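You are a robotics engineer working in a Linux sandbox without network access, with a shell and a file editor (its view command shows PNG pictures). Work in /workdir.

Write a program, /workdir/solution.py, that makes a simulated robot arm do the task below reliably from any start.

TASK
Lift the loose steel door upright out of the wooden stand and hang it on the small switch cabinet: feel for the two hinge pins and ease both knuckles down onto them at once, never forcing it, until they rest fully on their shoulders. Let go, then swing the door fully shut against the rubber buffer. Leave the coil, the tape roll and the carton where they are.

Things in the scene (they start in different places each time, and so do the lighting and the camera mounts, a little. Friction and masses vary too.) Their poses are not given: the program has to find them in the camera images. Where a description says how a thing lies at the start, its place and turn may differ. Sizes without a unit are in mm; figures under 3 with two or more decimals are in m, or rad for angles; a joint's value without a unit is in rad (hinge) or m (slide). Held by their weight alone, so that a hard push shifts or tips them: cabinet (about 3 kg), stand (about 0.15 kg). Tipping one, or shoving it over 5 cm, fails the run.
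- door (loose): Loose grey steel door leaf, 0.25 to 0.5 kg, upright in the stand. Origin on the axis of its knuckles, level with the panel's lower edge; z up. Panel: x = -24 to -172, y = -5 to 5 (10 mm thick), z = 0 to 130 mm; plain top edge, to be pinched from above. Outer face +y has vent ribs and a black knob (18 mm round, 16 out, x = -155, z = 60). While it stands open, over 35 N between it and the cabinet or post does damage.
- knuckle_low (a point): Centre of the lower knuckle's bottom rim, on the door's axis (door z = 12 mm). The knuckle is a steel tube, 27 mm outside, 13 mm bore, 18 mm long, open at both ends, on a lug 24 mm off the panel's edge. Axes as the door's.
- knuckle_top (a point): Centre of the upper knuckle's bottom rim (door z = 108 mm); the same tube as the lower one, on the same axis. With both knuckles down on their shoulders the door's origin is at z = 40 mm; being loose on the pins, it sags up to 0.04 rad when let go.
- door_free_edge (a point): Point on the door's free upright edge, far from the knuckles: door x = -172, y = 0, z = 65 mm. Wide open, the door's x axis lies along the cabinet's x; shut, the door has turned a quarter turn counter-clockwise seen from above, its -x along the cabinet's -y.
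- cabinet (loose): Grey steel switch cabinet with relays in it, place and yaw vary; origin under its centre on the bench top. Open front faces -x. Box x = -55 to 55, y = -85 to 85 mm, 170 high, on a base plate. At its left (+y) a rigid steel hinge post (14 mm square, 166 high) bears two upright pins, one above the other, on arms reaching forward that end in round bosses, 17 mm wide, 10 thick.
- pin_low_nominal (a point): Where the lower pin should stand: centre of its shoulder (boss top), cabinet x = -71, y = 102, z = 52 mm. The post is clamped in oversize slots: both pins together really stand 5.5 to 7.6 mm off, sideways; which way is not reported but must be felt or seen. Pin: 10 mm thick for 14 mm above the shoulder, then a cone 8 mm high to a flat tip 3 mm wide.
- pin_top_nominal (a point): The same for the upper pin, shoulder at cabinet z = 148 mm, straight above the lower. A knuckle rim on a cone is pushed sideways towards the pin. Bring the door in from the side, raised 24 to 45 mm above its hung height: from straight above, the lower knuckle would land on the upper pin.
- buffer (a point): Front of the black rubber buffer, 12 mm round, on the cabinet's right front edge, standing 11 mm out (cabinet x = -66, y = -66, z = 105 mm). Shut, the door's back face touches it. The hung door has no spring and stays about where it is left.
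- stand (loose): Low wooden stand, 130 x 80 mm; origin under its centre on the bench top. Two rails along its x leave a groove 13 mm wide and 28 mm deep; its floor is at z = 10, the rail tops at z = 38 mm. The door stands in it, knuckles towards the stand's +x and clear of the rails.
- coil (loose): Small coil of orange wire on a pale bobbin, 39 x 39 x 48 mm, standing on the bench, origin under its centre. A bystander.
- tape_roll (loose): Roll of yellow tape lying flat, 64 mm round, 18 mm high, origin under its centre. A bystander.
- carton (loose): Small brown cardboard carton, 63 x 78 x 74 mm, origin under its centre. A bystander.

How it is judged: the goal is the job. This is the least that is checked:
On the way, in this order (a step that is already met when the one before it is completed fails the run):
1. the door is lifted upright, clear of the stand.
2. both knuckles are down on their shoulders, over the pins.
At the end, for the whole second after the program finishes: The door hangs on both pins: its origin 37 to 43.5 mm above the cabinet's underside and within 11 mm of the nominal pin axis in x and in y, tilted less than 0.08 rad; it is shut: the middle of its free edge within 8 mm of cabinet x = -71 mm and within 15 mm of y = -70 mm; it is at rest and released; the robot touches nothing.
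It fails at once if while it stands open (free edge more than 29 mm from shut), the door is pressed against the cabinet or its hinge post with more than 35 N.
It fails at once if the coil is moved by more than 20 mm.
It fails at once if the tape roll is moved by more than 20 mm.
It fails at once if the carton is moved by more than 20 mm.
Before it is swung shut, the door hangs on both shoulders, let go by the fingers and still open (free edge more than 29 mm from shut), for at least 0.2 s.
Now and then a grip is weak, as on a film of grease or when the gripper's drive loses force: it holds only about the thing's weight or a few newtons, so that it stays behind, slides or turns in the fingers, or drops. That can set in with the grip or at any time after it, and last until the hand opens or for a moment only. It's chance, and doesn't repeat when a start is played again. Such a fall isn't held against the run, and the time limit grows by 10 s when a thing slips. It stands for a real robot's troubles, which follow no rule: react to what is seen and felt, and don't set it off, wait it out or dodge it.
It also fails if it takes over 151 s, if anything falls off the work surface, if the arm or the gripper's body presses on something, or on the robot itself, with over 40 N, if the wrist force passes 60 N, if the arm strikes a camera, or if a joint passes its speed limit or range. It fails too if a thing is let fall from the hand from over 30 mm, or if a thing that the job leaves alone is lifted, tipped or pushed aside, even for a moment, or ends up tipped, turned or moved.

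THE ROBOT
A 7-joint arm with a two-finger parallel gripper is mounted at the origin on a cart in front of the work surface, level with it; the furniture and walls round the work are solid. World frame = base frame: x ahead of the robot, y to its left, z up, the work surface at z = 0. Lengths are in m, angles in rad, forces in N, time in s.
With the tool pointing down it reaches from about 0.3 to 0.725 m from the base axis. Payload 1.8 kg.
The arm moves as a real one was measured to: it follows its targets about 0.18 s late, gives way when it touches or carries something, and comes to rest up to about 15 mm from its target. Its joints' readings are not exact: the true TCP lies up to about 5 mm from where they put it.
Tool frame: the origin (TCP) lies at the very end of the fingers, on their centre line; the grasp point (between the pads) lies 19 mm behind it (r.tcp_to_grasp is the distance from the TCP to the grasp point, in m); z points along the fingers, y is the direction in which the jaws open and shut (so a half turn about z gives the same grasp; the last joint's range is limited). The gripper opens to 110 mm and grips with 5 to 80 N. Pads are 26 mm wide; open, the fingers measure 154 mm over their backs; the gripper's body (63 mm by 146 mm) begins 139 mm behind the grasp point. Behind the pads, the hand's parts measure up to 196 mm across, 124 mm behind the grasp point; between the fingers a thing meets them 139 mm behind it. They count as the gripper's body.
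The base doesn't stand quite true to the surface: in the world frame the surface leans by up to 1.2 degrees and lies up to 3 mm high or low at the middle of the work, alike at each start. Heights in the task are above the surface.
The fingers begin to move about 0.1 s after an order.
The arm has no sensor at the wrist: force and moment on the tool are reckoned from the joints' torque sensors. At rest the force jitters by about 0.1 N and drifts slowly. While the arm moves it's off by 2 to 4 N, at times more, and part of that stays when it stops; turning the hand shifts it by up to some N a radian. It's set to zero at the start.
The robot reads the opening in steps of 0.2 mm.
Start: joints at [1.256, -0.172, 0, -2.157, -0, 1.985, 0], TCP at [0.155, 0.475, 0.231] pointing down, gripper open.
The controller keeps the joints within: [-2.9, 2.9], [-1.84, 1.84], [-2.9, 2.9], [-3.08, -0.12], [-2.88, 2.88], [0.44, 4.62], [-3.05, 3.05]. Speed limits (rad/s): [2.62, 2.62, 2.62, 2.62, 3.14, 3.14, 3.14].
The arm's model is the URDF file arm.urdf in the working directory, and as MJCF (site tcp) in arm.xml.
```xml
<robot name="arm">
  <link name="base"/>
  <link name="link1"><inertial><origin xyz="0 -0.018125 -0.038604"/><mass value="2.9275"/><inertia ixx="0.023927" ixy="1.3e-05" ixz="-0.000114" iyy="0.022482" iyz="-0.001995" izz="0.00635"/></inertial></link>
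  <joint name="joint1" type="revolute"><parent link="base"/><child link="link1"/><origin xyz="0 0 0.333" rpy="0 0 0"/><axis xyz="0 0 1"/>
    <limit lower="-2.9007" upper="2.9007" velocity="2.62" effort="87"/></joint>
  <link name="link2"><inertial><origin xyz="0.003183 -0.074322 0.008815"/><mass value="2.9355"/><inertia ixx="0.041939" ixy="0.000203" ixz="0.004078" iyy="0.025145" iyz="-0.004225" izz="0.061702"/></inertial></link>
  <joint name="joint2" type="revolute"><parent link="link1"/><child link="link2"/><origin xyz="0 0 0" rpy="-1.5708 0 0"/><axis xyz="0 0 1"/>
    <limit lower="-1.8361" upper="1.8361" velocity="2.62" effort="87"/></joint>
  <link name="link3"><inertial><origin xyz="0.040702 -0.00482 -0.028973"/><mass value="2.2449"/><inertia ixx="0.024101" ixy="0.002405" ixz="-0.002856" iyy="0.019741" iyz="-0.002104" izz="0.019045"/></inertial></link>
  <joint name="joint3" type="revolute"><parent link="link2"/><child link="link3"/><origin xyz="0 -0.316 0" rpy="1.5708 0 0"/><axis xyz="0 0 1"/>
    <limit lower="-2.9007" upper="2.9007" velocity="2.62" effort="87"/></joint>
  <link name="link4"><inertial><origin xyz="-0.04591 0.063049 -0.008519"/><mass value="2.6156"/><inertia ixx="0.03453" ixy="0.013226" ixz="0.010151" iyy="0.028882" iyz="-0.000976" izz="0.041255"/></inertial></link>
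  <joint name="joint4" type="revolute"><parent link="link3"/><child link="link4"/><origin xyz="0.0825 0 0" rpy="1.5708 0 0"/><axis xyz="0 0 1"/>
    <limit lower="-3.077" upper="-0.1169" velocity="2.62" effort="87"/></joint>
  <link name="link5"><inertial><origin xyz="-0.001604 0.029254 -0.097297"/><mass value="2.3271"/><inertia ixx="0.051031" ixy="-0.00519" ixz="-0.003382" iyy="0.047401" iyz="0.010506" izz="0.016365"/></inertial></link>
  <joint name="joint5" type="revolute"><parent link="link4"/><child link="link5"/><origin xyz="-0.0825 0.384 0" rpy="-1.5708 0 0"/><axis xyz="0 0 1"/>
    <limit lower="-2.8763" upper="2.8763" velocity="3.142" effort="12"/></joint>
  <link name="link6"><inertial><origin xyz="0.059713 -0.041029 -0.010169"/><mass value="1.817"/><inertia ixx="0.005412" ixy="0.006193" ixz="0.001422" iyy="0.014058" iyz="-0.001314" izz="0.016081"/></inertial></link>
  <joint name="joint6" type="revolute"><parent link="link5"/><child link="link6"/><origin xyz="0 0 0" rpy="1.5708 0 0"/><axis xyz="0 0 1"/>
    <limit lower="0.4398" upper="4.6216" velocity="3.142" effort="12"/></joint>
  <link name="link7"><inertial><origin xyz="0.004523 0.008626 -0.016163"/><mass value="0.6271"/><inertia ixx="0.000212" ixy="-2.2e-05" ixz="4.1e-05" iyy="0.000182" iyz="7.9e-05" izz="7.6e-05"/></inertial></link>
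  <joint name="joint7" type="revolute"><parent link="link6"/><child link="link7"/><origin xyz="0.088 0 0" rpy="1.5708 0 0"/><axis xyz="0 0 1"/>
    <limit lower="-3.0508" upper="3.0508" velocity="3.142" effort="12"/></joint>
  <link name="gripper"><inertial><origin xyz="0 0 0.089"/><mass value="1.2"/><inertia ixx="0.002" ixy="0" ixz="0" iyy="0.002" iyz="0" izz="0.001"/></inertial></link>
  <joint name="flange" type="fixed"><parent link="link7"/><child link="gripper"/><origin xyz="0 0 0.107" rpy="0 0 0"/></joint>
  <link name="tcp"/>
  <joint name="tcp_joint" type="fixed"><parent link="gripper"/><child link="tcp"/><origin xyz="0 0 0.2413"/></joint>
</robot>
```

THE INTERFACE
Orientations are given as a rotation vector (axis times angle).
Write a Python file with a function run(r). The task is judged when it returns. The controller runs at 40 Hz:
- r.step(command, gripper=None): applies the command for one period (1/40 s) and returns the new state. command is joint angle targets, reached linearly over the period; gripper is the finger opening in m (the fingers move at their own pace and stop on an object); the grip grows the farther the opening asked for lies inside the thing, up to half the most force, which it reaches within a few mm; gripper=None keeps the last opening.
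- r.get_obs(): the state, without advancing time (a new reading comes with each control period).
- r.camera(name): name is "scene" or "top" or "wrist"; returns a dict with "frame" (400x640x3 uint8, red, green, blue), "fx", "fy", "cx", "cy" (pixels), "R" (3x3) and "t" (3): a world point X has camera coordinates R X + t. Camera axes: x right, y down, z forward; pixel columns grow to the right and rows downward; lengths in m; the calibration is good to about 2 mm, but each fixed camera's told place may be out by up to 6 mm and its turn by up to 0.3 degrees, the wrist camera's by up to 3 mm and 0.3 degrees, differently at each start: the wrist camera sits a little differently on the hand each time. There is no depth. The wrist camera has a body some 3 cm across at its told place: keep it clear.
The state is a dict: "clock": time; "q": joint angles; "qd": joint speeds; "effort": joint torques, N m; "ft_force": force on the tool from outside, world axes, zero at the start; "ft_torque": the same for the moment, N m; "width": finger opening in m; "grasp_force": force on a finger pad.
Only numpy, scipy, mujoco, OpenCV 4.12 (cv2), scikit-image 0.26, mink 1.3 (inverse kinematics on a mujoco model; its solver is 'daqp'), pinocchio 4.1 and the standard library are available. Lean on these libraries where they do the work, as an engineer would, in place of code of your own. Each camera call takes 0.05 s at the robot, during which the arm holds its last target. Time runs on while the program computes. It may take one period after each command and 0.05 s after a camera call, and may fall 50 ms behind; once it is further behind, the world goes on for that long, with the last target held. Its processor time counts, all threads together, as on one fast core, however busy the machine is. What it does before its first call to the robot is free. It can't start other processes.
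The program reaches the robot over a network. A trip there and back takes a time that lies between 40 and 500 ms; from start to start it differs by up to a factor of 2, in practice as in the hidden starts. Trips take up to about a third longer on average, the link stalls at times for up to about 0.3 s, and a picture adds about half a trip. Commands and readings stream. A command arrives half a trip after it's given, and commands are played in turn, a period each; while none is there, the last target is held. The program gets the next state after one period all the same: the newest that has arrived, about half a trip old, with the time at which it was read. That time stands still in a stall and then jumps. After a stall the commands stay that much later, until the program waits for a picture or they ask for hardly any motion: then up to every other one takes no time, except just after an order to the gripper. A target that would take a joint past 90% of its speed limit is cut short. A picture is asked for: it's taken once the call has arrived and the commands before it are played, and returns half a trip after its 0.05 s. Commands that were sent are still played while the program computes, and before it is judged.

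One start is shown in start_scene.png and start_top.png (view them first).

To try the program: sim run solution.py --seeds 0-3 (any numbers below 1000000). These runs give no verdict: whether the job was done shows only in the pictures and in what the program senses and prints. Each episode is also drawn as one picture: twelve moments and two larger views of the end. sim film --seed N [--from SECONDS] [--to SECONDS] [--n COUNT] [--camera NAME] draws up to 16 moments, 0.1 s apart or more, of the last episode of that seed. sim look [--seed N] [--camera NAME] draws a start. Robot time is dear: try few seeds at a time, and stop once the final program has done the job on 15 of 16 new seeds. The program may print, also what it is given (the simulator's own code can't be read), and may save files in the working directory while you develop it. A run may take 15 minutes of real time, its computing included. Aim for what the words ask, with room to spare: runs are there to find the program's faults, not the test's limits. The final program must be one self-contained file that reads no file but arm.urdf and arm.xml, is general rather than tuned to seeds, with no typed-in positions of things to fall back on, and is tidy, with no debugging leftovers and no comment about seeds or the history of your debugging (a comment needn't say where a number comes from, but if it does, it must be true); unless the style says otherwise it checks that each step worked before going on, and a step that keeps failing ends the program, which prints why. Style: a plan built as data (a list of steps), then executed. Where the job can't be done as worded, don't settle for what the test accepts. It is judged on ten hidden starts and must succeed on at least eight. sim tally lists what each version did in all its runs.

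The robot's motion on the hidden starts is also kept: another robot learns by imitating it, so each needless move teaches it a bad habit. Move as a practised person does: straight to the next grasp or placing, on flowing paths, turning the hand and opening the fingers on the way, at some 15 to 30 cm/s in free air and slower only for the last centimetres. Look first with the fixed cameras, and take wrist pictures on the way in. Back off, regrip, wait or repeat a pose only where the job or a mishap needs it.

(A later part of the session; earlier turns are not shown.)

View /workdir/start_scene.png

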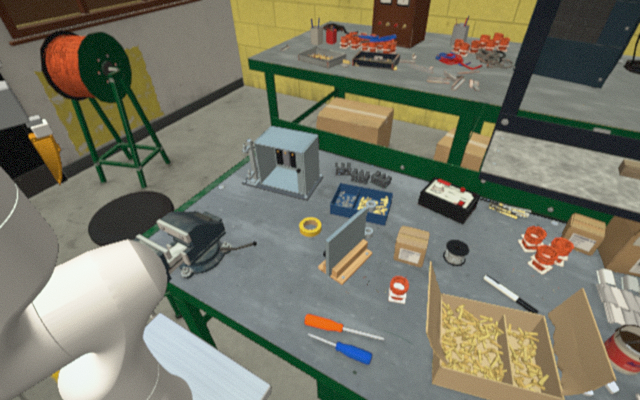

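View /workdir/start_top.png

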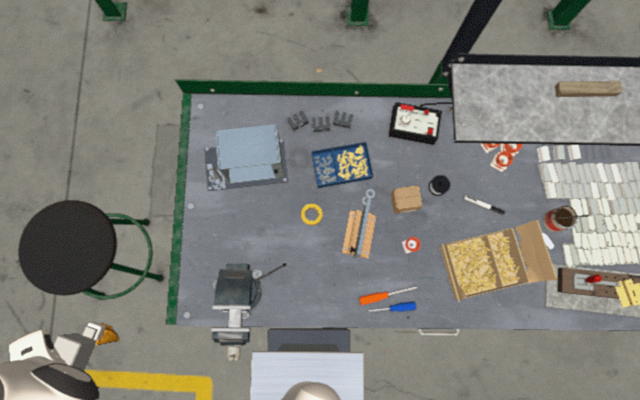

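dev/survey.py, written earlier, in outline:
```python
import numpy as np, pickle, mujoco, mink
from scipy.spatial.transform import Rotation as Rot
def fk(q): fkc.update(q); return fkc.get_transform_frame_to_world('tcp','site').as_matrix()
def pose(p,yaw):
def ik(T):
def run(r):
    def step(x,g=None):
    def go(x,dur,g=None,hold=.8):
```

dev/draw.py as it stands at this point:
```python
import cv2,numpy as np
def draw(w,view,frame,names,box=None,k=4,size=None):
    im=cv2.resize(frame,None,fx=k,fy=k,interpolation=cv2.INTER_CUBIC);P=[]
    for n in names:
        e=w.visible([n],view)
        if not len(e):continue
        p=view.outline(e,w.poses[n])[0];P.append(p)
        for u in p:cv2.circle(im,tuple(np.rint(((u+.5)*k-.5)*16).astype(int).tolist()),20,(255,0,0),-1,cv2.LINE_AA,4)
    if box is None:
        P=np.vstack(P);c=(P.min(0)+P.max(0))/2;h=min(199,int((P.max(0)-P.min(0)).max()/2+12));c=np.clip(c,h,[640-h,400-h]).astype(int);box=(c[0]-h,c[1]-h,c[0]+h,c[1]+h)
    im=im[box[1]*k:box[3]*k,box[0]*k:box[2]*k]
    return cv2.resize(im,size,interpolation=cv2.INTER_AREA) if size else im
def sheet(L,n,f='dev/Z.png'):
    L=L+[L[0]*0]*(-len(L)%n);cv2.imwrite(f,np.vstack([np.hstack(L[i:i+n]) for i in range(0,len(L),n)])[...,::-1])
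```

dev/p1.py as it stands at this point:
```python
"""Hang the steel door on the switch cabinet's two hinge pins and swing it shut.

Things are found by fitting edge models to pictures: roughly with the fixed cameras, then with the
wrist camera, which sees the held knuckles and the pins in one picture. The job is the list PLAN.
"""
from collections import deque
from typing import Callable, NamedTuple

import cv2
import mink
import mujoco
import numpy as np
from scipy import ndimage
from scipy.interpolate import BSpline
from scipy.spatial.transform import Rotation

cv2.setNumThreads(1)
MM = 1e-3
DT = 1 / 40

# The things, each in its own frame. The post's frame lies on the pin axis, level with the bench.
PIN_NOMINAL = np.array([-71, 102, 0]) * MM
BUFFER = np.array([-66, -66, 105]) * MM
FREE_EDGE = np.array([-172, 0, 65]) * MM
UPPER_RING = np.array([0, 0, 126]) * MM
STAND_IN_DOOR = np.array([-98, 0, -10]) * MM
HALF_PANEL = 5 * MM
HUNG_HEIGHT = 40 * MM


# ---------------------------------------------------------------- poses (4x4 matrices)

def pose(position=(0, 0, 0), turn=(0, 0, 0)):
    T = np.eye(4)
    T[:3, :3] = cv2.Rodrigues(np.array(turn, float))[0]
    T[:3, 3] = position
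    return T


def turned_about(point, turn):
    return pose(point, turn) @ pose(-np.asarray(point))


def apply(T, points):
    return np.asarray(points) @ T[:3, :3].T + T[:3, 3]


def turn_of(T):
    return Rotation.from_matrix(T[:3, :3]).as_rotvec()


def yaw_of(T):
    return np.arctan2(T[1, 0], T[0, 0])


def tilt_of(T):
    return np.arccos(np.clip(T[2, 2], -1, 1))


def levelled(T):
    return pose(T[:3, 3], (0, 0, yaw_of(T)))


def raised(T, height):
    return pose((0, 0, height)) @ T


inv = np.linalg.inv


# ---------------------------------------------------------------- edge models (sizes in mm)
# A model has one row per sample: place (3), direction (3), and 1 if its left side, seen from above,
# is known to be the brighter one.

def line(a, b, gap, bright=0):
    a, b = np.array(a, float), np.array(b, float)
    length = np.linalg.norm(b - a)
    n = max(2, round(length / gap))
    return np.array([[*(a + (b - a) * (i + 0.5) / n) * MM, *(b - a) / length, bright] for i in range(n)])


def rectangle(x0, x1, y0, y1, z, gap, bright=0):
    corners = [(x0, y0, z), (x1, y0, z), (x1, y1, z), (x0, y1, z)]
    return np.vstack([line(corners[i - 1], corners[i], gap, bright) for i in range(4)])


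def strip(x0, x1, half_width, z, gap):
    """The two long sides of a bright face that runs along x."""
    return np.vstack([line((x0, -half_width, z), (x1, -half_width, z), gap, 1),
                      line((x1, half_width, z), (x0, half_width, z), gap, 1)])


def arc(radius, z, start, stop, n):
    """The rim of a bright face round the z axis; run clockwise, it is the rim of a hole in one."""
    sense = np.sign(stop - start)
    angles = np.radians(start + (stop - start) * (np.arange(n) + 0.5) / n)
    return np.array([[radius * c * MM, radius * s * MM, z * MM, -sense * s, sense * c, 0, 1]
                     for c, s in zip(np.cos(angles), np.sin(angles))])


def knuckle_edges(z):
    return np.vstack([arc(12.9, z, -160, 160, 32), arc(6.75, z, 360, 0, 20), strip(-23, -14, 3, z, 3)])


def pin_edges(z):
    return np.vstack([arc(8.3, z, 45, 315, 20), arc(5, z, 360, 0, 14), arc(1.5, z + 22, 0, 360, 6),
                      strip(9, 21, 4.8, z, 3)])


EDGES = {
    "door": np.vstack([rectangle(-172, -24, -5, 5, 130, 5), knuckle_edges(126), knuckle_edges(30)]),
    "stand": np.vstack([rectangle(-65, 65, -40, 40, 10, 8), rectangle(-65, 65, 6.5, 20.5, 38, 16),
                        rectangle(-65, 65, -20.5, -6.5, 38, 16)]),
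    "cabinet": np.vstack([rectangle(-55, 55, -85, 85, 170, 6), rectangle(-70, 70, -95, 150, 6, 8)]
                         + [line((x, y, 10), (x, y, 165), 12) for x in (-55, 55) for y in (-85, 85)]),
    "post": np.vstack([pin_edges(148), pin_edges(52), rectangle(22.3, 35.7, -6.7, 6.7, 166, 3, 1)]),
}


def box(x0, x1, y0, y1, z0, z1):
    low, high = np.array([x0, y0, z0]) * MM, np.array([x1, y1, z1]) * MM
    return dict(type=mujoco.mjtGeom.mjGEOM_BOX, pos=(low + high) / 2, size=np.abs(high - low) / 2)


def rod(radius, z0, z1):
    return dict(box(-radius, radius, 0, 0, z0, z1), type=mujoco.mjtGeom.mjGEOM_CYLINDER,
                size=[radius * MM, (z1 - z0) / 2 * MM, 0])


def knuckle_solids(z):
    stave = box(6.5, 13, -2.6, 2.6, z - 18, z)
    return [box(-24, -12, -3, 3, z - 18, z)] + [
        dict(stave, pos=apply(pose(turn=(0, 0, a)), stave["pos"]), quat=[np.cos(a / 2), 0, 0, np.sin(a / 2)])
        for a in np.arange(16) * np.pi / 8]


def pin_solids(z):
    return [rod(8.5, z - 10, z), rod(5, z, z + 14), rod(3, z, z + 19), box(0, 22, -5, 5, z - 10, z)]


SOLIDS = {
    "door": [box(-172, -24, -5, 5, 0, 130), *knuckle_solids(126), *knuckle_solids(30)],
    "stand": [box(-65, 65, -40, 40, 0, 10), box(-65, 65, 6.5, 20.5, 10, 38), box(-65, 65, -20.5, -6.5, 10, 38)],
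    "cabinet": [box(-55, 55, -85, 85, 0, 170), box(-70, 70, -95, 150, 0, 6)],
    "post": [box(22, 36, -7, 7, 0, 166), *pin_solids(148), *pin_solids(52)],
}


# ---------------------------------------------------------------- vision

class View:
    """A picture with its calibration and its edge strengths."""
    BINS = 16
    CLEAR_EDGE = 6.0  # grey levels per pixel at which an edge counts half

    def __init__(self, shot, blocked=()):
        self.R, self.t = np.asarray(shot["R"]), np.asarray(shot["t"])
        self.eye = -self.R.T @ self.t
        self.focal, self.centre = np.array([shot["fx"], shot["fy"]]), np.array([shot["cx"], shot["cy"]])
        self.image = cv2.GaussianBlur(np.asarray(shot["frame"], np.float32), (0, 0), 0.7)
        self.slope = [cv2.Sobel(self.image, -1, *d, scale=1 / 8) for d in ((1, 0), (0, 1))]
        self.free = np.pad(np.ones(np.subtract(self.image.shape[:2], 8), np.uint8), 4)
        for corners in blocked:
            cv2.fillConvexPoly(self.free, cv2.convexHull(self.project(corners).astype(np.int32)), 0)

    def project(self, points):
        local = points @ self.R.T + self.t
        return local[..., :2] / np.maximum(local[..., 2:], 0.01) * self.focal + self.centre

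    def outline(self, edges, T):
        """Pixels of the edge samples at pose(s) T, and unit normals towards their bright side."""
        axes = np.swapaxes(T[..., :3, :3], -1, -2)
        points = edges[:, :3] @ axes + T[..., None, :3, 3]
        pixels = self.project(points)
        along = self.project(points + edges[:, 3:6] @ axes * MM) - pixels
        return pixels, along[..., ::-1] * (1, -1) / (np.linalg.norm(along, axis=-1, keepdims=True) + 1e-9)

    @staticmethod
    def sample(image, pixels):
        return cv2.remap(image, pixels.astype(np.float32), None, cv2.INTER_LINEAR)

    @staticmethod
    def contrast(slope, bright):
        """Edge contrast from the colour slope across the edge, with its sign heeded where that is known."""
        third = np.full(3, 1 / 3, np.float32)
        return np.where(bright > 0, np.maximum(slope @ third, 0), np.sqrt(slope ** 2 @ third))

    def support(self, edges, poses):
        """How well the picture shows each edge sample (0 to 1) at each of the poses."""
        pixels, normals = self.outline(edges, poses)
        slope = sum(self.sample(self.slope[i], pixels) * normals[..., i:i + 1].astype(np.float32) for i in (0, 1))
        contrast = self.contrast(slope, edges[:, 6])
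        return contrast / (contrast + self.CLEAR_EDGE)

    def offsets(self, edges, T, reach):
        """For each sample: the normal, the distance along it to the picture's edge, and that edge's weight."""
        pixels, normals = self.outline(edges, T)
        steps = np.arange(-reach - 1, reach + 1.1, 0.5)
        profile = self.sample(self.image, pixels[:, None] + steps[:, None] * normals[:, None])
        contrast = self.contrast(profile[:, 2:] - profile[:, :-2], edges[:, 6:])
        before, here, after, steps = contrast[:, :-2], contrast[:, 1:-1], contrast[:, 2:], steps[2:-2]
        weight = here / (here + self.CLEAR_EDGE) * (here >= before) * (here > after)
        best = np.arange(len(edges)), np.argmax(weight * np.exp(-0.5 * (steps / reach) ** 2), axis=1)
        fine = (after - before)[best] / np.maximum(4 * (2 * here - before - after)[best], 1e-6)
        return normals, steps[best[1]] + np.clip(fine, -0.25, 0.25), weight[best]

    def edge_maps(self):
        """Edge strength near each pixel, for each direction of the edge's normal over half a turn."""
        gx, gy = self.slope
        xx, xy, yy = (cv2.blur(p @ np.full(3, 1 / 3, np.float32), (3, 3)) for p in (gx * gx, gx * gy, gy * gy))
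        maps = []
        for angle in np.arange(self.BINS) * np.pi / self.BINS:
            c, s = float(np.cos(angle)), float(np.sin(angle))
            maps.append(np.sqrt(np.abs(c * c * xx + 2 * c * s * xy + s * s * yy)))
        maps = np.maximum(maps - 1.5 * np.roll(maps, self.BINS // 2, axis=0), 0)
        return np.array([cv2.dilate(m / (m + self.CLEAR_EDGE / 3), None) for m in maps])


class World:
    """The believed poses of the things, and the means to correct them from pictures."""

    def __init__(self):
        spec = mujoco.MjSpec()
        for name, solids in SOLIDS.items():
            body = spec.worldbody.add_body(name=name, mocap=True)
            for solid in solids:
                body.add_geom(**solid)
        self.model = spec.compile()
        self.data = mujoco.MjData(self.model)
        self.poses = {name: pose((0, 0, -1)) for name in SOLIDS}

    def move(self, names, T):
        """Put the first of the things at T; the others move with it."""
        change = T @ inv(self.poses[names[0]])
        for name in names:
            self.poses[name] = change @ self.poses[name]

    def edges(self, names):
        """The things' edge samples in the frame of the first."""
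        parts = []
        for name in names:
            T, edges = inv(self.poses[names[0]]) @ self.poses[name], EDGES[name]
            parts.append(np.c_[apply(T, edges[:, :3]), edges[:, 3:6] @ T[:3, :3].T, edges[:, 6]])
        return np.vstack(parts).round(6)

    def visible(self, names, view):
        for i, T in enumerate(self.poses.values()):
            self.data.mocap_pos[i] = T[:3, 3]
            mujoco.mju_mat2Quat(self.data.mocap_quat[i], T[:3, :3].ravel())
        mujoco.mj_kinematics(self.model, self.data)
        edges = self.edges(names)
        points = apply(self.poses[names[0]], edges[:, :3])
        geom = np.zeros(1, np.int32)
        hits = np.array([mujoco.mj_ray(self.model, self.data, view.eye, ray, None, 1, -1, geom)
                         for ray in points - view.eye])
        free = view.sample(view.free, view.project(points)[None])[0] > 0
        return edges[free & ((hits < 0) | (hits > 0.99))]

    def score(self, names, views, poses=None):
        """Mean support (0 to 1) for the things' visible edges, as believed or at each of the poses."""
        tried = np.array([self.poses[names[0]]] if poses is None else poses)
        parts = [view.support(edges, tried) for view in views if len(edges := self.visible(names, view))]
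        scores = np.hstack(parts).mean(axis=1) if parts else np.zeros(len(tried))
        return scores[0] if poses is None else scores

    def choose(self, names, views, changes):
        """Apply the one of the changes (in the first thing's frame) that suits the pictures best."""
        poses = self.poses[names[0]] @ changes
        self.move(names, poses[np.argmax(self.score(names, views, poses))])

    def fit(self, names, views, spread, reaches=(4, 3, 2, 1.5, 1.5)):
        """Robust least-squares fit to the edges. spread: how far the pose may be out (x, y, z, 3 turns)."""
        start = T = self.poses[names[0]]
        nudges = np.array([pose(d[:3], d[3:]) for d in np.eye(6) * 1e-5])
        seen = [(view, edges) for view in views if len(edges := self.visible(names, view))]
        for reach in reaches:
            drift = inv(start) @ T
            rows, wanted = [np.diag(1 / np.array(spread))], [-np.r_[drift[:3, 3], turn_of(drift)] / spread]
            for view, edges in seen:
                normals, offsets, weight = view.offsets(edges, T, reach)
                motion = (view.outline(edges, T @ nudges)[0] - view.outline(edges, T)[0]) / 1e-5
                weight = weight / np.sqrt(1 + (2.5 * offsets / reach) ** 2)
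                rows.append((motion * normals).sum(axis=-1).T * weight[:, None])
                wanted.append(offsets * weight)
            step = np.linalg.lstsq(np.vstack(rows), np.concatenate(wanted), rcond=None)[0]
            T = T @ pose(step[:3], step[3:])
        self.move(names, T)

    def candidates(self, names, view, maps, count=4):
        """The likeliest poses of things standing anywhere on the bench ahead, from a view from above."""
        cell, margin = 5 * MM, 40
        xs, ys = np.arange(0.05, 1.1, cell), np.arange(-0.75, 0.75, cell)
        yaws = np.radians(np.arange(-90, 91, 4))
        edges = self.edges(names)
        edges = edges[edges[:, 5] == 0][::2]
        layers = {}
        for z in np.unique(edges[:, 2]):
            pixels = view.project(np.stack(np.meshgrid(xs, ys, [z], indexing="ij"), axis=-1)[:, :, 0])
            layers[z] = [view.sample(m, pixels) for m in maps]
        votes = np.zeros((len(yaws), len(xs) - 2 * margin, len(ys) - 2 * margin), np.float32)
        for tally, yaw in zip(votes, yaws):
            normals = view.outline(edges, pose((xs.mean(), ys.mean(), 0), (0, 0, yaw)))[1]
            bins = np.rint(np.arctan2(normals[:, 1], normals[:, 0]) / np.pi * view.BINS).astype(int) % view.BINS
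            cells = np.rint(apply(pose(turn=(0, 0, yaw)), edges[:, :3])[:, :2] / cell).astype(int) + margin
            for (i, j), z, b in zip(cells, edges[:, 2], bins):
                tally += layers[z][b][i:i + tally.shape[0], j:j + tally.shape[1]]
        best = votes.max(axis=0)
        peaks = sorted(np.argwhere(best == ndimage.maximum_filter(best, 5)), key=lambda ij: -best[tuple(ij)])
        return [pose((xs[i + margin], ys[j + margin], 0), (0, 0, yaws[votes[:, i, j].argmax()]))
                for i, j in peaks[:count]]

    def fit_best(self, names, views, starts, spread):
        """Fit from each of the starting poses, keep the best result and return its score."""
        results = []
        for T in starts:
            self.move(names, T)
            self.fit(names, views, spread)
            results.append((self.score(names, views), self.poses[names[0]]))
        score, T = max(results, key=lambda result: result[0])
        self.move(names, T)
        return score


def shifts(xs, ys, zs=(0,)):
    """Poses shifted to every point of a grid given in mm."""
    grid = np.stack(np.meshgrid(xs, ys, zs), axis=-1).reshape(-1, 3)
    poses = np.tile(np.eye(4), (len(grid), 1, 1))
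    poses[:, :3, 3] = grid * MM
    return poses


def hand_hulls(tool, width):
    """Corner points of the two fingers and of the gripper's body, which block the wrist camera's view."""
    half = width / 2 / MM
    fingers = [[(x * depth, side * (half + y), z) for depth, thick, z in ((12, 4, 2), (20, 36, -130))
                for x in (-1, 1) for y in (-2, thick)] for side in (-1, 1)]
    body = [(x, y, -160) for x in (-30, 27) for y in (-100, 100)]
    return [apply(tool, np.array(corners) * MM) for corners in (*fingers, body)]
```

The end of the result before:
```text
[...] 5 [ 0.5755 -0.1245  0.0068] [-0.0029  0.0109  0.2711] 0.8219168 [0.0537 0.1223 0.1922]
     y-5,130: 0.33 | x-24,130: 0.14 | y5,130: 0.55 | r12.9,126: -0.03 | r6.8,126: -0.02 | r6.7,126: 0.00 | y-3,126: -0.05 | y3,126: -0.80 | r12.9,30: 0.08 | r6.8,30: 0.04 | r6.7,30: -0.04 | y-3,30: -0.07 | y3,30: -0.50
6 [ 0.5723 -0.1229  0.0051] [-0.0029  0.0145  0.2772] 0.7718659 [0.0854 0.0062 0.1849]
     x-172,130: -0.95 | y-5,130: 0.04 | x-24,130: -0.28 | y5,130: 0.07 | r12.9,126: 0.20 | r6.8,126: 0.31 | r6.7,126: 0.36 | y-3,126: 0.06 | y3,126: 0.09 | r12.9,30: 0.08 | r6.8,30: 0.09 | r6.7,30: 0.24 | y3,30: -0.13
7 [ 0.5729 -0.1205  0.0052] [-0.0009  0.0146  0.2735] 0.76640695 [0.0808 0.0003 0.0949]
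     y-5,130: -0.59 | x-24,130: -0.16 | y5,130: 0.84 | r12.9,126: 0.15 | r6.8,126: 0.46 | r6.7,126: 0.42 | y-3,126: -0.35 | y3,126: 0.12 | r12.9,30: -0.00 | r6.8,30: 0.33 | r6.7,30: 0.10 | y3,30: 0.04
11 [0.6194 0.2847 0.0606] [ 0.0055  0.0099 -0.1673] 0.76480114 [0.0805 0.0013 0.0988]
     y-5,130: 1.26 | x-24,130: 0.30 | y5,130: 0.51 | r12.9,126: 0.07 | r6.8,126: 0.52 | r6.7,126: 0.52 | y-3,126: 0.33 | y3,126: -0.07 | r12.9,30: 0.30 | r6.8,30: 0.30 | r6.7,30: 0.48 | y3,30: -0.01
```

```bash
cd /workdir; python3 - <<'E'
s=open('dev/p1.py').read()
s=s.replace("arc(12.9,","arc(12.8,").replace("arc(6.75,","arc(6.9,").replace("rectangle(-55, 55, -85, 85, 170, 6), rectangle(-70, 70, -95, 150, 6, 8)]","rectangle(-55, 55, -85, 85, 170, 6), rectangle(-70.5, 67, -93.5, 151, 6, 8)]").replace("box(-70, 70, -95, 150, 0, 6)","box(-70, 67, -93, 151, 0, 6)")
s=s.replace("from scipy.interpolate import BSpline\n","").replace("FREE_EDGE = np.array([-172, 0, 65]) * MM\n","")
s=s.replace("count=4","count=6")
a=s.index("    def fit_best");b=s.index("def shifts")
s=s[:a]+'''    def search(self, names, view, starts, changes, spread):
        """Choose and fit from each of the starting poses, keep the best result and return its score."""
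        results = []
        for T in starts:
            self.move(names, T)
            self.choose(names, view, changes)
            self.fit(names, view, spread)
            results.append((self.score(names, view), self.poses[names[0]]))
        score, T = max(results, key=lambda result: result[0])
        self.move(names, T)
        return score


'''+s[b:]
a=s.index("    def score");b=s.index("    def candidates")
s=s[:a]+'''    def score(self, names, view, heights=(-np.inf, np.inf)):
        """Mean support (0 to 1) for the things' visible edges between two heights."""
        edges = self.visible(names, view)
        edges = edges[(edges[:, 2] > heights[0]) & (edges[:, 2] < heights[1])]
        return view.support(edges, self.poses[names[0]][None]).mean() if len(edges) else 0.0

    def hinge_score(self, name, view):
        """The support for the worse seen of the two knuckles or pins."""
        return min(self.score([name], view, heights) for heights in ((0, 0.1), (0.1, 0.2)))

    def choose(self, names, view, changes):
        """Apply the one of the changes (in the first thing's frame) that suits the picture best."""
        edges, poses = self.visible(names, view), self.poses[names[0]] @ changes
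        if len(edges):
            self.move(names, poses[view.support(edges[::1 + len(edges) // 100], poses).mean(axis=1).argmax()])

    def fit(self, names, view, spread, reaches=(3, 2, 1.5, 1.5)):
        """Robust least-squares fit to the edges. spread: how far the pose may be out (x, y, z, 3 turns)."""
        start = T = self.poses[names[0]]
        nudges = np.array([pose(d[:3], d[3:]) for d in np.eye(6) * 1e-5])
        edges = self.visible(names, view)
        if not len(edges):
            return
        for reach in reaches:
            normals, offsets, weight = view.offsets(edges, T, reach)
            weight = weight / np.sqrt(1 + (2.5 * offsets / reach) ** 2)
            motion = (view.outline(edges, T @ nudges)[0] - view.outline(edges, T)[0]) / 1e-5
            drift = inv(start) @ T
            rows = np.vstack([(motion * normals).sum(axis=-1).T * weight[:, None], np.diag(1 / np.array(spread))])
            wanted = np.r_[offsets * weight, -np.r_[drift[:3, 3], turn_of(drift)] / spread]
            step = np.linalg.lstsq(rows, wanted, rcond=None)[0]
            T = T @ pose(step[:3], step[3:])
        self.move(names, T)

'''+s[b:]
s+='''

# ---------------------------------------------------------------- the arm

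class Arm:
    """Streams smooth tool paths, with the targets led so as to cancel the soft arm's lag, friction and sag."""
    # A model of the servo, matched to logged motions: springs and dampers at the joints and the flange.
    JOINT_STIFFNESS = np.diag([40, 30, 50, 25, 35, 25, 10])
    FLANGE_STIFFNESS = np.diag([400, 400, 400, 15, 15, 15])
    JOINT_DAMPING = np.diag([6, 6.3, 6, 6, 3.6, 2.6, 1.5])
    FLANGE_DAMPING = np.diag([37, 37, 37, 2, 2, 2])
    FRICTION = np.array([0.85, 1.15, 0.72, 1.25, 0.98, 0.43, 0.52])
    TORQUE_BIAS = np.array([0.25, -0.32, 0.25, -0.32, 0.1, -0.08, -0.14])
    TURN_SPEED = 1.3

    def __init__(self, robot):
        self.model = mujoco.MjModel.from_xml_path("arm.xml")
        self.wanted, self.measured = mink.Configuration(self.model), mink.Configuration(self.model)
        self.reach = mink.FrameTask("tcp", "site", position_cost=1.0, orientation_cost=0.5)
        self.elbow = mink.PostureTask(self.model, [0, 0, 0.05, 0, 0, 0, 0])
        self.limits = [mink.ConfigurationLimit(self.model, min_distance_from_limits=0.1)]
        self.robot = robot
        self.read(robot.get_obs())
        self.wanted.update(self.obs["q"])
        self.elbow.set_target(self.obs["q"])
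        self.command = self.wanted.q
        self.bias = self.TORQUE_BIAS.copy()
        self.sliding = np.zeros(7)
        self.steady = np.zeros(7)
        self.speed = np.zeros(7)
        self.load = 0.0
        self.delay = 0.5

    @staticmethod
    def tool_of(configuration):
        return configuration.get_transform_frame_to_world("tcp", "site").as_matrix()

    def read(self, obs):
        self.obs = obs
        self.measured.update(obs["q"])
        self.tool = self.tool_of(self.measured)

    def jacobian(self, configuration, name, kind):
        R = configuration.get_transform_frame_to_world(name, kind).rotation().as_matrix()
        return np.kron(np.eye(2), R) @ configuration.get_frame_jacobian(name, kind)

    def servo(self):
        """The servo's stiffness and damping matrices at the wanted joint angles."""
        J = self.jacobian(self.wanted, "gripper", "body")
        return (self.JOINT_STIFFNESS + J.T @ self.FLANGE_STIFFNESS @ J,
                self.JOINT_DAMPING + J.T @ self.FLANGE_DAMPING @ J)

    def step(self, tool=None, width=None):
        before = self.wanted.q
        if tool is not None:
            self.reach.set_target(mink.SE3.from_matrix(tool))
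            change = mink.solve_ik(self.wanted, [self.reach, self.elbow], DT, "daqp", 1e-5, limits=self.limits)
            self.wanted.integrate_inplace(change / max(1, np.abs(change).max() / 1.6), DT)
        moved = self.wanted.q - before
        acceleration, self.speed = (moved / DT - self.speed) / DT, moved / DT
        self.sliding += (np.sign(moved) - self.sliding) * np.minimum(np.abs(moved) / 3e-4, 1)
        stiffness, damping = self.servo()
        lift = self.jacobian(self.wanted, "tcp", "site")[2] * self.load
        steady = np.linalg.solve(stiffness, self.FRICTION * self.sliding + self.bias + lift)
        self.steady += 0.35 * (steady - self.steady)
        inertia = np.zeros(7)
        mujoco.mj_forward(self.model, self.wanted.data)
        mujoco.mj_mulM(self.model, self.wanted.data, inertia, acceleration)
        self.command = self.wanted.q + self.steady + np.linalg.solve(stiffness, damping @ self.speed + inertia)
        self.read(self.robot.step(self.command, width))

    def hold(self, seconds, width=None, until=None):
        for _ in range(round(seconds / DT)):
            self.step(width=width)
            width = None
            if until and until():
                return True
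        return False

    def move(self, legs, width=None, blend=0.5, until=None):
        """Flow through legs of (tool pose, speed), rounding the corners. True if `until` cut it short."""
        start = self.tool_of(self.wanted)
        points = np.array([np.r_[T[:3, 3], turn_of(T @ inv(start))] for T in [start] + [T for T, _ in legs]])
        spans = np.diff(points, axis=0)
        times = np.maximum(np.linalg.norm(spans[:, :3], axis=1) / [speed for _, speed in legs],
                           np.linalg.norm(spans[:, 3:], axis=1) / self.TURN_SPEED)
        times = np.r_[0, np.cumsum(times + 1e-6)]
        window = np.hanning(round(blend / DT) + 2)[1:-1]
        clock = np.arange(-blend + 2 * DT, times[-1] + blend, DT)
        path = np.array([np.convolve(np.interp(clock, times, column), window / window.sum(), "valid")
                         for column in points.T]).T
        at, pace, cut = 0.0, 1.0, False
        while at < len(path) and pace > 0:
            point = [np.interp(at, np.arange(len(path)), column) for column in path.T]
            self.step(pose(point[:3], point[3:]) @ pose(turn=turn_of(start)), width)
            width = None
            if not cut and until and until():
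                cut, brake = True, 1 / (2 + 20 * np.abs(self.speed).max())
            pace -= brake if cut else 0
            at += pace
        return cut

    def relax(self):
        """Stop leaning on whatever is touched: the place where the arm is becomes the wanted one."""
        self.steady += self.wanted.q - self.obs["q"]
        self.wanted.update(self.obs["q"])
        self.elbow.set_target(self.obs["q"])
        self.sliding[:] = 0

    def look(self, camera="wrist"):
        shot = self.robot.camera(camera)
        self.read(self.robot.get_obs())
        return View(shot, hand_hulls(self.tool, self.obs["width"]) if camera == "wrist" else ())

    def trim(self):
        """At rest in free air, learn the torque that the servo model still lacks."""
        self.bias += 0.8 * np.clip(self.servo()[0] @ (self.wanted.q - self.obs["q"]), -1.2, 1.2)


class Feeler:
    """Watches a slow approach along `direction` to the tool position `goal`, and says when to stop."""

    def __init__(self, arm, goal, direction, free_until, firm, limit):
        self.arm, self.goal, self.direction = arm, goal, direction
        self.free_until, self.firm, self.limit = free_until, firm, limit
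        self.free_forces = deque([self.raw_force()], maxlen=16)
        self.forces, self.gaps = deque([0.0], maxlen=3), deque(maxlen=7)
        self.clock = None

    def raw_force(self):
        return -self.arm.obs["ft_force"] @ self.direction

    def gap(self):
        return (self.goal - self.arm.tool[:3, 3]) @ self.direction

    def force(self):
        return np.mean(self.forces)

    def __call__(self):
        if self.arm.obs["clock"] == self.clock:
            return False
        self.clock = self.arm.obs["clock"]
        if self.gap() > self.free_until:
            self.free_forces.append(self.raw_force())
        self.forces.append(self.raw_force() - np.median(self.free_forces))
        self.gaps.append(self.gap())
        arrived = self.gap() < SEAT_TOLERANCE and np.ptp(self.gaps) < 1.2 * MM
        return self.force() > (self.firm if arrived else self.limit)


# ---------------------------------------------------------------- the job

GRASP = pose(np.array([-93, 0, 88]) * MM, (np.pi, 0, 0))  # tool on the door, above its centre of mass
DOOR_WEIGHT = 3.7
HANG_ANGLE = 0.2                                          # from wide open
OVER_PINS = 33 * MM                                       # above the hung height
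BESIDE_PINS = np.array([-36, -36, 4]) * MM                # from there, where the knuckles hide neither pin
SEAT_TOLERANCE = 8 * MM
PUSH_POINT = np.array([-120, 5, 106]) * MM                # where a fingertip pushes the outer face
PUSH_LEAN = 0.42                                          # keeps the other finger above door and cabinet
PINCH_OPENING, FULL_OPENING = 60 * MM, 108 * MM
FAST, BRISK, CAREFUL = 0.30, 0.18, 0.08
SEEN = 0.5                                                # least edge support of a thing that is really there

ON_BENCH = (0.02, 0.02, 0.0003, 0.002, 0.002, 0.1)        # pose spreads for World.fit
NEARLY_LEVEL = (0.01, 0.01, 0.004, 0.01, 0.01, 0.05)
IN_FINGERS = (0.01, 0.003, 0.005, 0.01, 0.05, 0.01)
ON_CABINET = (0.005, 0.005, 0.001, 0.03, 0.03, 0.005)
LOOSE = (0.01, 0.01, 0.005, 0.03, 0.03, 0.05)


class Failure(Exception):
    """A step did not work; `resume` names the step to go on from, if not the plan's usual one."""

    def __init__(self, why, resume=None):
        super().__init__(why)
        self.resume = resume


def require(condition, why, resume=None):
    if not condition:
        raise Failure(why, resume)


class Job:
    """The plan's actions. Each ends by checking its own result."""

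    def __init__(self, robot):
        self.world = World()
        self.poses = self.world.poses
        self.arm = Arm(robot)
        self.door_in_tool = inv(GRASP)

    def hung(self, angle):
        return self.poses["post"] @ pose((0, 0, HUNG_HEIGHT), (0, 0, angle))

    def holding(self, door):
        """The tool pose that holds the door at the given pose."""
        return door @ inv(self.door_in_tool)

    def beside_pins(self):
        return self.holding(raised(self.hung(HANG_ANGLE), OVER_PINS) @ pose(BESIDE_PINS))

    def pushing(self, angle):
        """The tool pose at which the outer fingertip touches the hung door at the given angle."""
        fingertip = self.hung(angle) @ pose(PUSH_POINT, (np.pi - PUSH_LEAN, 0, 0))
        return fingertip @ pose((0, FULL_OPENING / 2, 0))

    def door_angle(self):
        return yaw_of(inv(self.poses["post"]) @ self.poses["door"])

    def shut_angle(self):
        x, y, _ = apply(inv(self.poses["post"]) @ self.poses["cabinet"], BUFFER)
        return np.arctan2(-y, -x) - np.arcsin(HALF_PANEL / np.hypot(x, y))

    def feeling_speed(self):
        """Slow enough that the soft arm builds up little force before a touch is reported."""
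        return min(0.03, 9 * MM / self.arm.delay)

    def pinched(self):
        return 5 * MM < self.arm.obs["width"] < 14 * MM and self.arm.obs["grasp_force"] > 15

    def empty(self):
        return self.arm.obs["width"] < 5 * MM

    def require_door(self):
        require(not self.empty(), "the door slipped out of the fingers", "reach for the door")

    def survey(self):
        arm, world = self.arm, self.world
        top = arm.look("top")
        asked = arm.obs["clock"]
        scene = arm.look("scene")
        arm.delay = np.clip((arm.obs["clock"] - asked - 0.05) / 1.5 + 0.05, 0.1, 0.7)
        maps, around = top.edge_maps(), range(-20, 21, 4)
        self.poses["door"] = self.poses["stand"] @ pose(-STAND_IN_DOOR)
        for names in (["cabinet"], ["stand", "door"]):
            found = []
            for start in world.candidates(names, top, maps):
                top_score = world.search(names, top, [start], shifts([0], [0]), ON_BENCH)
                first = self.poses[names[0]]
                scene_score = world.search(names, scene, [first], shifts(around, around), ON_BENCH)
                between = inv(first) @ self.poses[names[0]]
                found.append(((top_score + scene_score) / 2, first @ pose(between[:3, 3] / 2, turn_of(between) / 2)))
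                if min(top_score, scene_score) > SEEN + 0.05:
                    break
            score, T = max(found, key=lambda result: result[0])
            require(score > SEEN, f"the fixed cameras do not show the {names[-1]}")
            world.move(names, levelled(T))
        self.poses["post"] = self.poses["cabinet"] @ pose(PIN_NOMINAL)

    def reach_for_door(self):
        arm, world = self.arm, self.world
        self.poses["door"] = self.poses["stand"] @ pose(-STAND_IN_DOOR)
        arm.load = 0.0
        arm.move([(raised(levelled(self.poses["door"]) @ GRASP, 80 * MM), FAST)], PINCH_OPENING, blend=0.7)
        view, around = arm.look(), range(-20, 21, 2)
        arm.trim()
        world.search(["stand", "door"], view, [self.poses["stand"]], shifts(around, around), NEARLY_LEVEL)
        world.search(["door"], view, [self.poses["door"]], shifts(range(-15, 16), range(-6, 7)), NEARLY_LEVEL)
        require(world.score(["door"], view) > SEEN, "the door is not standing in its stand")

    def pinch_door(self):
        arm, grasp = self.arm, self.poses["door"] @ GRASP
        arm.move([(raised(grasp, 40 * MM), BRISK), (grasp, BRISK)], 36 * MM, blend=0.4)
        require(arm.hold(arm.delay + 1.2, 0.0, self.pinched), "the fingers got no firm hold of the door")
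        seen = inv(arm.tool) @ self.poses["door"] @ GRASP
        self.door_in_tool = pose(seen[:3, 3] * (1, 0, 1), turn_of(seen) * (0, 1, 0)) @ inv(GRASP)

    def carry_door(self):
        arm, goal = self.arm, self.beside_pins()
        clear = raised(arm.tool, 95 * MM)
        arm.load = DOOR_WEIGHT
        arm.move([(clear, BRISK), (goal, FAST)], blend=0.6, until=self.empty)
        self.require_door()

    def sight_pins(self):
        arm, world = self.arm, self.world
        view = arm.look()
        self.require_door()
        arm.trim()
        expected = arm.tool @ self.door_in_tool
        world.search(["door"], view, [expected], shifts(range(-4, 5), range(-5, 6)), IN_FINGERS)
        world.fit(["door"], view, IN_FINGERS)
        require(world.hinge_score("door", view) > SEEN, "the knuckles are not to be seen in the hand")
        self.door_in_tool = inv(arm.tool) @ self.poses["door"]
        around, slots = range(-20, 21, 2), range(-11, 12)
        score = world.search(["cabinet"], view, [self.poses["cabinet"]], shifts(around, around), NEARLY_LEVEL)
        world.search(["post"], view, [self.poses["cabinet"] @ pose(PIN_NOMINAL)], shifts(slots, slots), ON_CABINET)
        require(min(score, world.hinge_score("post", view)) > SEEN, "the hinge pins are not to be seen")

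    def hang_door(self):
        arm, hung = self.arm, self.hung(HANG_ANGLE)
        over, seated, beyond = (self.holding(hung @ pose((0, 0, z))) for z in (OVER_PINS, 0, -14 * MM))
        feeler = Feeler(arm, seated[:3, 3], -hung[:3, 2], free_until=26 * MM, firm=4.0, limit=8.0)
        if not arm.move([(over, CAREFUL), (beyond, self.feeling_speed())], until=feeler):
            arm.hold(arm.delay + 0.3, until=feeler)
        print("hang", feeler.gap(), feeler.force())
        require(feeler.gap() < SEAT_TOLERANCE, "the knuckles stopped above the shoulders")
        require(feeler.force() > 1.5, "no shoulders were felt under the knuckles")

    def let_go(self):
        arm = self.arm
        arm.relax()
        arm.load = 0.0
        arm.hold(0.6, FULL_OPENING)
        self.sight_hung_door(HANG_ANGLE)

    def sight_hung_door(self, angle):
        world, view, near = self.world, self.arm.look(), range(-8, 9, 2)
        self.poses["door"] = self.hung(angle)
        world.search(["cabinet", "post"], view, [self.poses["cabinet"]], shifts(near, near), NEARLY_LEVEL)
        swings = np.array([pose(turn=(0, 0, a)) @ turned_about(UPPER_RING / 2, (0, -0.03, 0))
                           for a in np.arange(-0.6, 0.6, 0.01)])
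        score = world.search(["door"], view, [self.hung(angle)], swings, LOOSE)
        off = apply(inv(self.hung(0)) @ self.poses["door"], UPPER_RING) - UPPER_RING
        print("hung", score, off, self.door_angle(), self.shut_angle(), tilt_of(inv(self.hung(0)) @ self.poses["door"]))
        require(score > SEEN and np.hypot(*off[:2]) < 4 * MM and abs(off[2]) < SEAT_TOLERANCE,
                "the door is not hanging on its shoulders")

    def swing_shut(self):
        arm, radius = self.arm, -PUSH_POINT[0]
        start, shut = self.door_angle() - 8 * MM / radius, self.shut_angle()
        slow = max(start, shut - 12 * MM / radius)
        legs = [(self.pushing(a), BRISK) for a in np.linspace(start, slow, 16)]
        legs.append((self.pushing(shut + 14 * MM / radius), 1.5 * self.feeling_speed()))
        feeler = Feeler(arm, self.pushing(shut)[:3, 3], -self.hung(shut)[:3, 1], free_until=6 * MM, firm=2.5, limit=8.0)
        if not arm.move(legs, until=feeler):
            arm.hold(arm.delay, until=feeler)
        print("shut", feeler.gap(), feeler.force())
        back = self.pushing(shut - 15 * MM / radius)
        arm.move([(raised(back, 5 * MM), CAREFUL), (raised(back, 50 * MM), BRISK)], blend=0.4)
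        self.sight_hung_door(shut)
        require(self.shut_angle() - self.door_angle() < 0.02, "the door stands ajar")


class Step(NamedTuple):
    name: str
    action: Callable
    resume: str  # the step to go on from if this one fails


PLAN = [
    Step("survey the bench", Job.survey, "survey the bench"),
    Step("reach for the door", Job.reach_for_door, "reach for the door"),
    Step("pinch the door", Job.pinch_door, "reach for the door"),
    Step("carry it to the cabinet", Job.carry_door, "reach for the door"),
    Step("sight the pins", Job.sight_pins, "sight the pins"),
    Step("ease it onto the pins", Job.hang_door, "sight the pins"),
    Step("let go", Job.let_go, "let go"),
    Step("swing it shut", Job.swing_shut, "swing it shut"),
]
TRIES = 1


def run(r):
    job, names = Job(r), [step.name for step in PLAN]
    failures, index = dict.fromkeys(names, 0), 0
    while index < len(PLAN):
        step = PLAN[index]
        try:
            step.action(job)
            index += 1
        except Failure as failure:
            failures[step.name] += 1
            print(f"'{step.name}' failed: {failure}")
            if failures[step.name] == TRIES:
                print(f"Giving up after {TRIES} tries.")
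                return
            index = names.index(failure.resume or step.resume)
    print("The door is hung and shut.")
'''
open('solution.py','w').write(s)
E
cat > dev/hook.py <<'E'

import pickle as _pk, traceback as _tb
_run=run
def run(r):
    np.set_printoptions(precision=4,suppress=True,linewidth=200)
    L=[];P=[];S=[];J={}
    class Px:
        def get_obs(s): return r.get_obs()
        def step(s,c,g=None):
            g=globals().get('_grip',lambda j,n,g,L:g)(J['j'],J['n'],g,L)
            o=r.step(c,g);a=J['j'].arm;L.append(dict(o,cmd=c.copy(),ref=a.wanted.q,step=J['n']));return o
        def camera(s,n):
            c=r.camera(n);P.append(dict(c,name=n,obs=r.get_obs(),step=J['n'],before=dict(J['j'].poses),dit=J['j'].door_in_tool,ref=J['j'].arm.wanted.q));return c
    def wrap(st):
        def f(job):
            J['j']=job;J['n']=st.name;n=len(P)
            try: st.action(job)
            finally:
                a=job.arm;w=job.world;e=a.tool@inv(a.tool_of(a.wanted));x=''
                for p in P[n:]:
                    p['poses']=dict(job.poses)
                print('[%5.2f] %-24s err'%(a.obs['clock'],st.name),((a.tool-a.tool_of(a.wanted))[:3,3]*1e3).round(1),(turn_of(e)*1e3).round(),'delay %.2f'%a.delay)
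        return st._replace(action=f)
    PLAN[:]=[wrap(s) for s in PLAN]
    try:_run(Px())
    except Exception: print(_tb.format_exc())
    f='dev/log_%.5f.pkl'%P[0]['t'][0];print('LOG',f)
    _pk.dump((L,P),open(f,'wb'))
E
cat > dev/go.sh <<'E'
#!/bin/bash
# usage: go.sh seeds [extra hook]
cd /workdir; cat solution.py $2 dev/hook.py > dev/traced.py
sim run dev/traced.py --seeds $1 | tee dev/out.txt
awk '/^seed [0-9]+:/{s=$2;sub(":","",s)} /LOG/{system("mv "$2" dev/run_"s".pkl")}' dev/out.txt
E
cat > dev/show.py <<'E'
import sys,pickle;sys.path[:0]=['.','dev']
from solution import *
from survey import fk
from draw import *
np.set_printoptions(precision=1,suppress=True,linewidth=220)
I=[]
for s in sys.argv[1:]:
    L,P=pickle.load(open(f'dev/run_{s}.pkl','rb'))
    g=[l['grasp_force'] for l in L if l['step'][:4] in('carr','ease')];print('seed',s,'min grip',min(g or [0]))
    for p in P:
        if p['name']!='wrist':continue
        w=World();w.poses.update(p['poses']);T=fk(p['obs']['q']);v=View(p,hand_hulls(T,p['obs']['width']))
        N=['door','stand'] if 'reach' in p['step'] else ['door','post','cabinet']
        x=''
        if 'sight' in p['step']:
            d=inv(T@p['dit'])@w.poses['door'];c=inv(w.poses['cabinet'])@w.poses['post'];o=(apply(c,(0,0,.148))-PIN_NOMINAL)[:2]*1e3
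            x=f"inhand {(apply(d,UPPER_RING)-UPPER_RING)*1e3} {turn_of(d)*1e3} post {o} {np.hypot(*o):.1f} lean {w.poses['post'][:2,2]*1e3} cabshift {(w.poses['cabinet']-p['before']['cabinet'])[:3,3]*1e3}"
        if 'reach' in p['step']:x=f"shift {(w.poses['door']-p['before']['door'])[:3,3]*1e3} lean {w.poses['door'][:2,2]*1e3} stand {(inv(w.poses['door'])@w.poses['stand'])[:3,3]*1e3}"
        print('  ',p['step'][:8],' '.join('%s %.2f/%.2f'%(n,w.score([n],v),w.hinge_score(n,v)) for n in N),x)
        I.append(draw(w,v,p['frame'],N,box=(230,0,410,180) if 'sight' in p['step'] else (190,0,520,330),k=3,size=(480,480)))
sheet(I,4)
E
cat > dev/tr.py <<'E'
import sys,pickle;sys.path[:0]=['.','dev']
from solution import *
from survey import fk
np.set_printoptions(precision=1,suppress=True,linewidth=220,floatmode='fixed')
L,P=pickle.load(open(f'dev/run_{sys.argv[1]}.pkl','rb'));dl=int(sys.argv[2]);k=int(sys.argv[3])
for i in range(dl,len(L),k):
    l=L[i]
    if len(sys.argv)>4 and not any(l['step'].startswith(a) for a in sys.argv[4:]):continue
    T=fk(l['q']);R=fk(L[i-dl]['ref']);print('%.2f'%l['clock'],l['step'][:5],T[:3,3]*1e3,'e',(T-R)[:3,3]*1e3,(turn_of(T@inv(R))*1e3).round().astype(int),'F',l['ft_force'],'%.1f %.0f'%(l['width']*1e3,l['grasp_force']))
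E
chmod +x dev/go.sh; dev/go.sh 0; python3 dev/show.py 0
```

```text
seed 0: ran (18.52 s, 0.28 s of it while the program computed)
  peaks (forces smoothed over 0.04 s; joint_speed as a share of its limit): {'wrist_N': 4.99, 'joint_speed': 0.51}
  printed:
    [ 0.82] survey the bench         err [ 0.  0. -0.] [0. 0. 0.] delay 0.34
    [ 4.62] reach for the door       err [ 1.1  0.6 -0.3] [-0. -1. -1.] delay 0.34
    [ 5.99] pinch the door           err [-0.3  0.3 -1.4] [1. 0. 1.] delay 0.34
    [ 8.42] carry it to the cabinet  err [ -2.4 -18.5   2.1] [ 1. -1. 13.] delay 0.34
    [ 8.91] sight the pins           err [-0.2  0.6  0.5] [ 0.  1. -0.] delay 0.34
    hang -0.003907323500806342 4.152684221952544
    [11.91] ease it onto the pins    err [ 0.4 -0.6 10.1] [ 1. -5.  1.] delay 0.34
    hung 0.7177729 [-0.0018 -0.0011 -0.002 ] 0.20668417527814767 1.5596571492336762 0.03523100453379497
    [13.00] let go                   err [-0.1 -0.1 -0.1] [-0.  0. -0.] delay 0.34
    shut -0.0012479300623749589 5.358178831440672
    hung 0.7365404 [ 0.0001 -0.0019 -0.0006] 1.5510653705032003 1.5596571492336755 0.034927271106102074
    [17.08] swing it shut            err [-2.2 -0.9  1. ] [ 1.  2. -3.] delay 0.34
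    The door is hung and shut.
    LOG dev/log_-0.00196.pkl
seed 0 drawn, picture: /workdir/pics/film_7_0.png
1 run
seed 0 min grip 39.97875281271263
   reach fo door 0.78/0.77 stand 0.72/0.00 shift [-4.7 -4.8 -5. ] lean [15.   3.4] stand [-98.1   0.1  -9. ]
   sight th door 0.77/0.75 post 0.80/0.74 cabinet 0.74/0.69 inhand [ 1.4 -1.8  0.5] [ 8.5 -1.4 -5.1] post [1.8 7.5] 7.7 lean [1.9 4.5] cabshift [-0.2 -1.1 -0.2]
   let go door 0.72/0.72 post 0.81/0.00 cabinet 0.71/0.71 
   swing it door 0.74/0.73 post 0.82/0.80 cabinet 0.74/0.72
```

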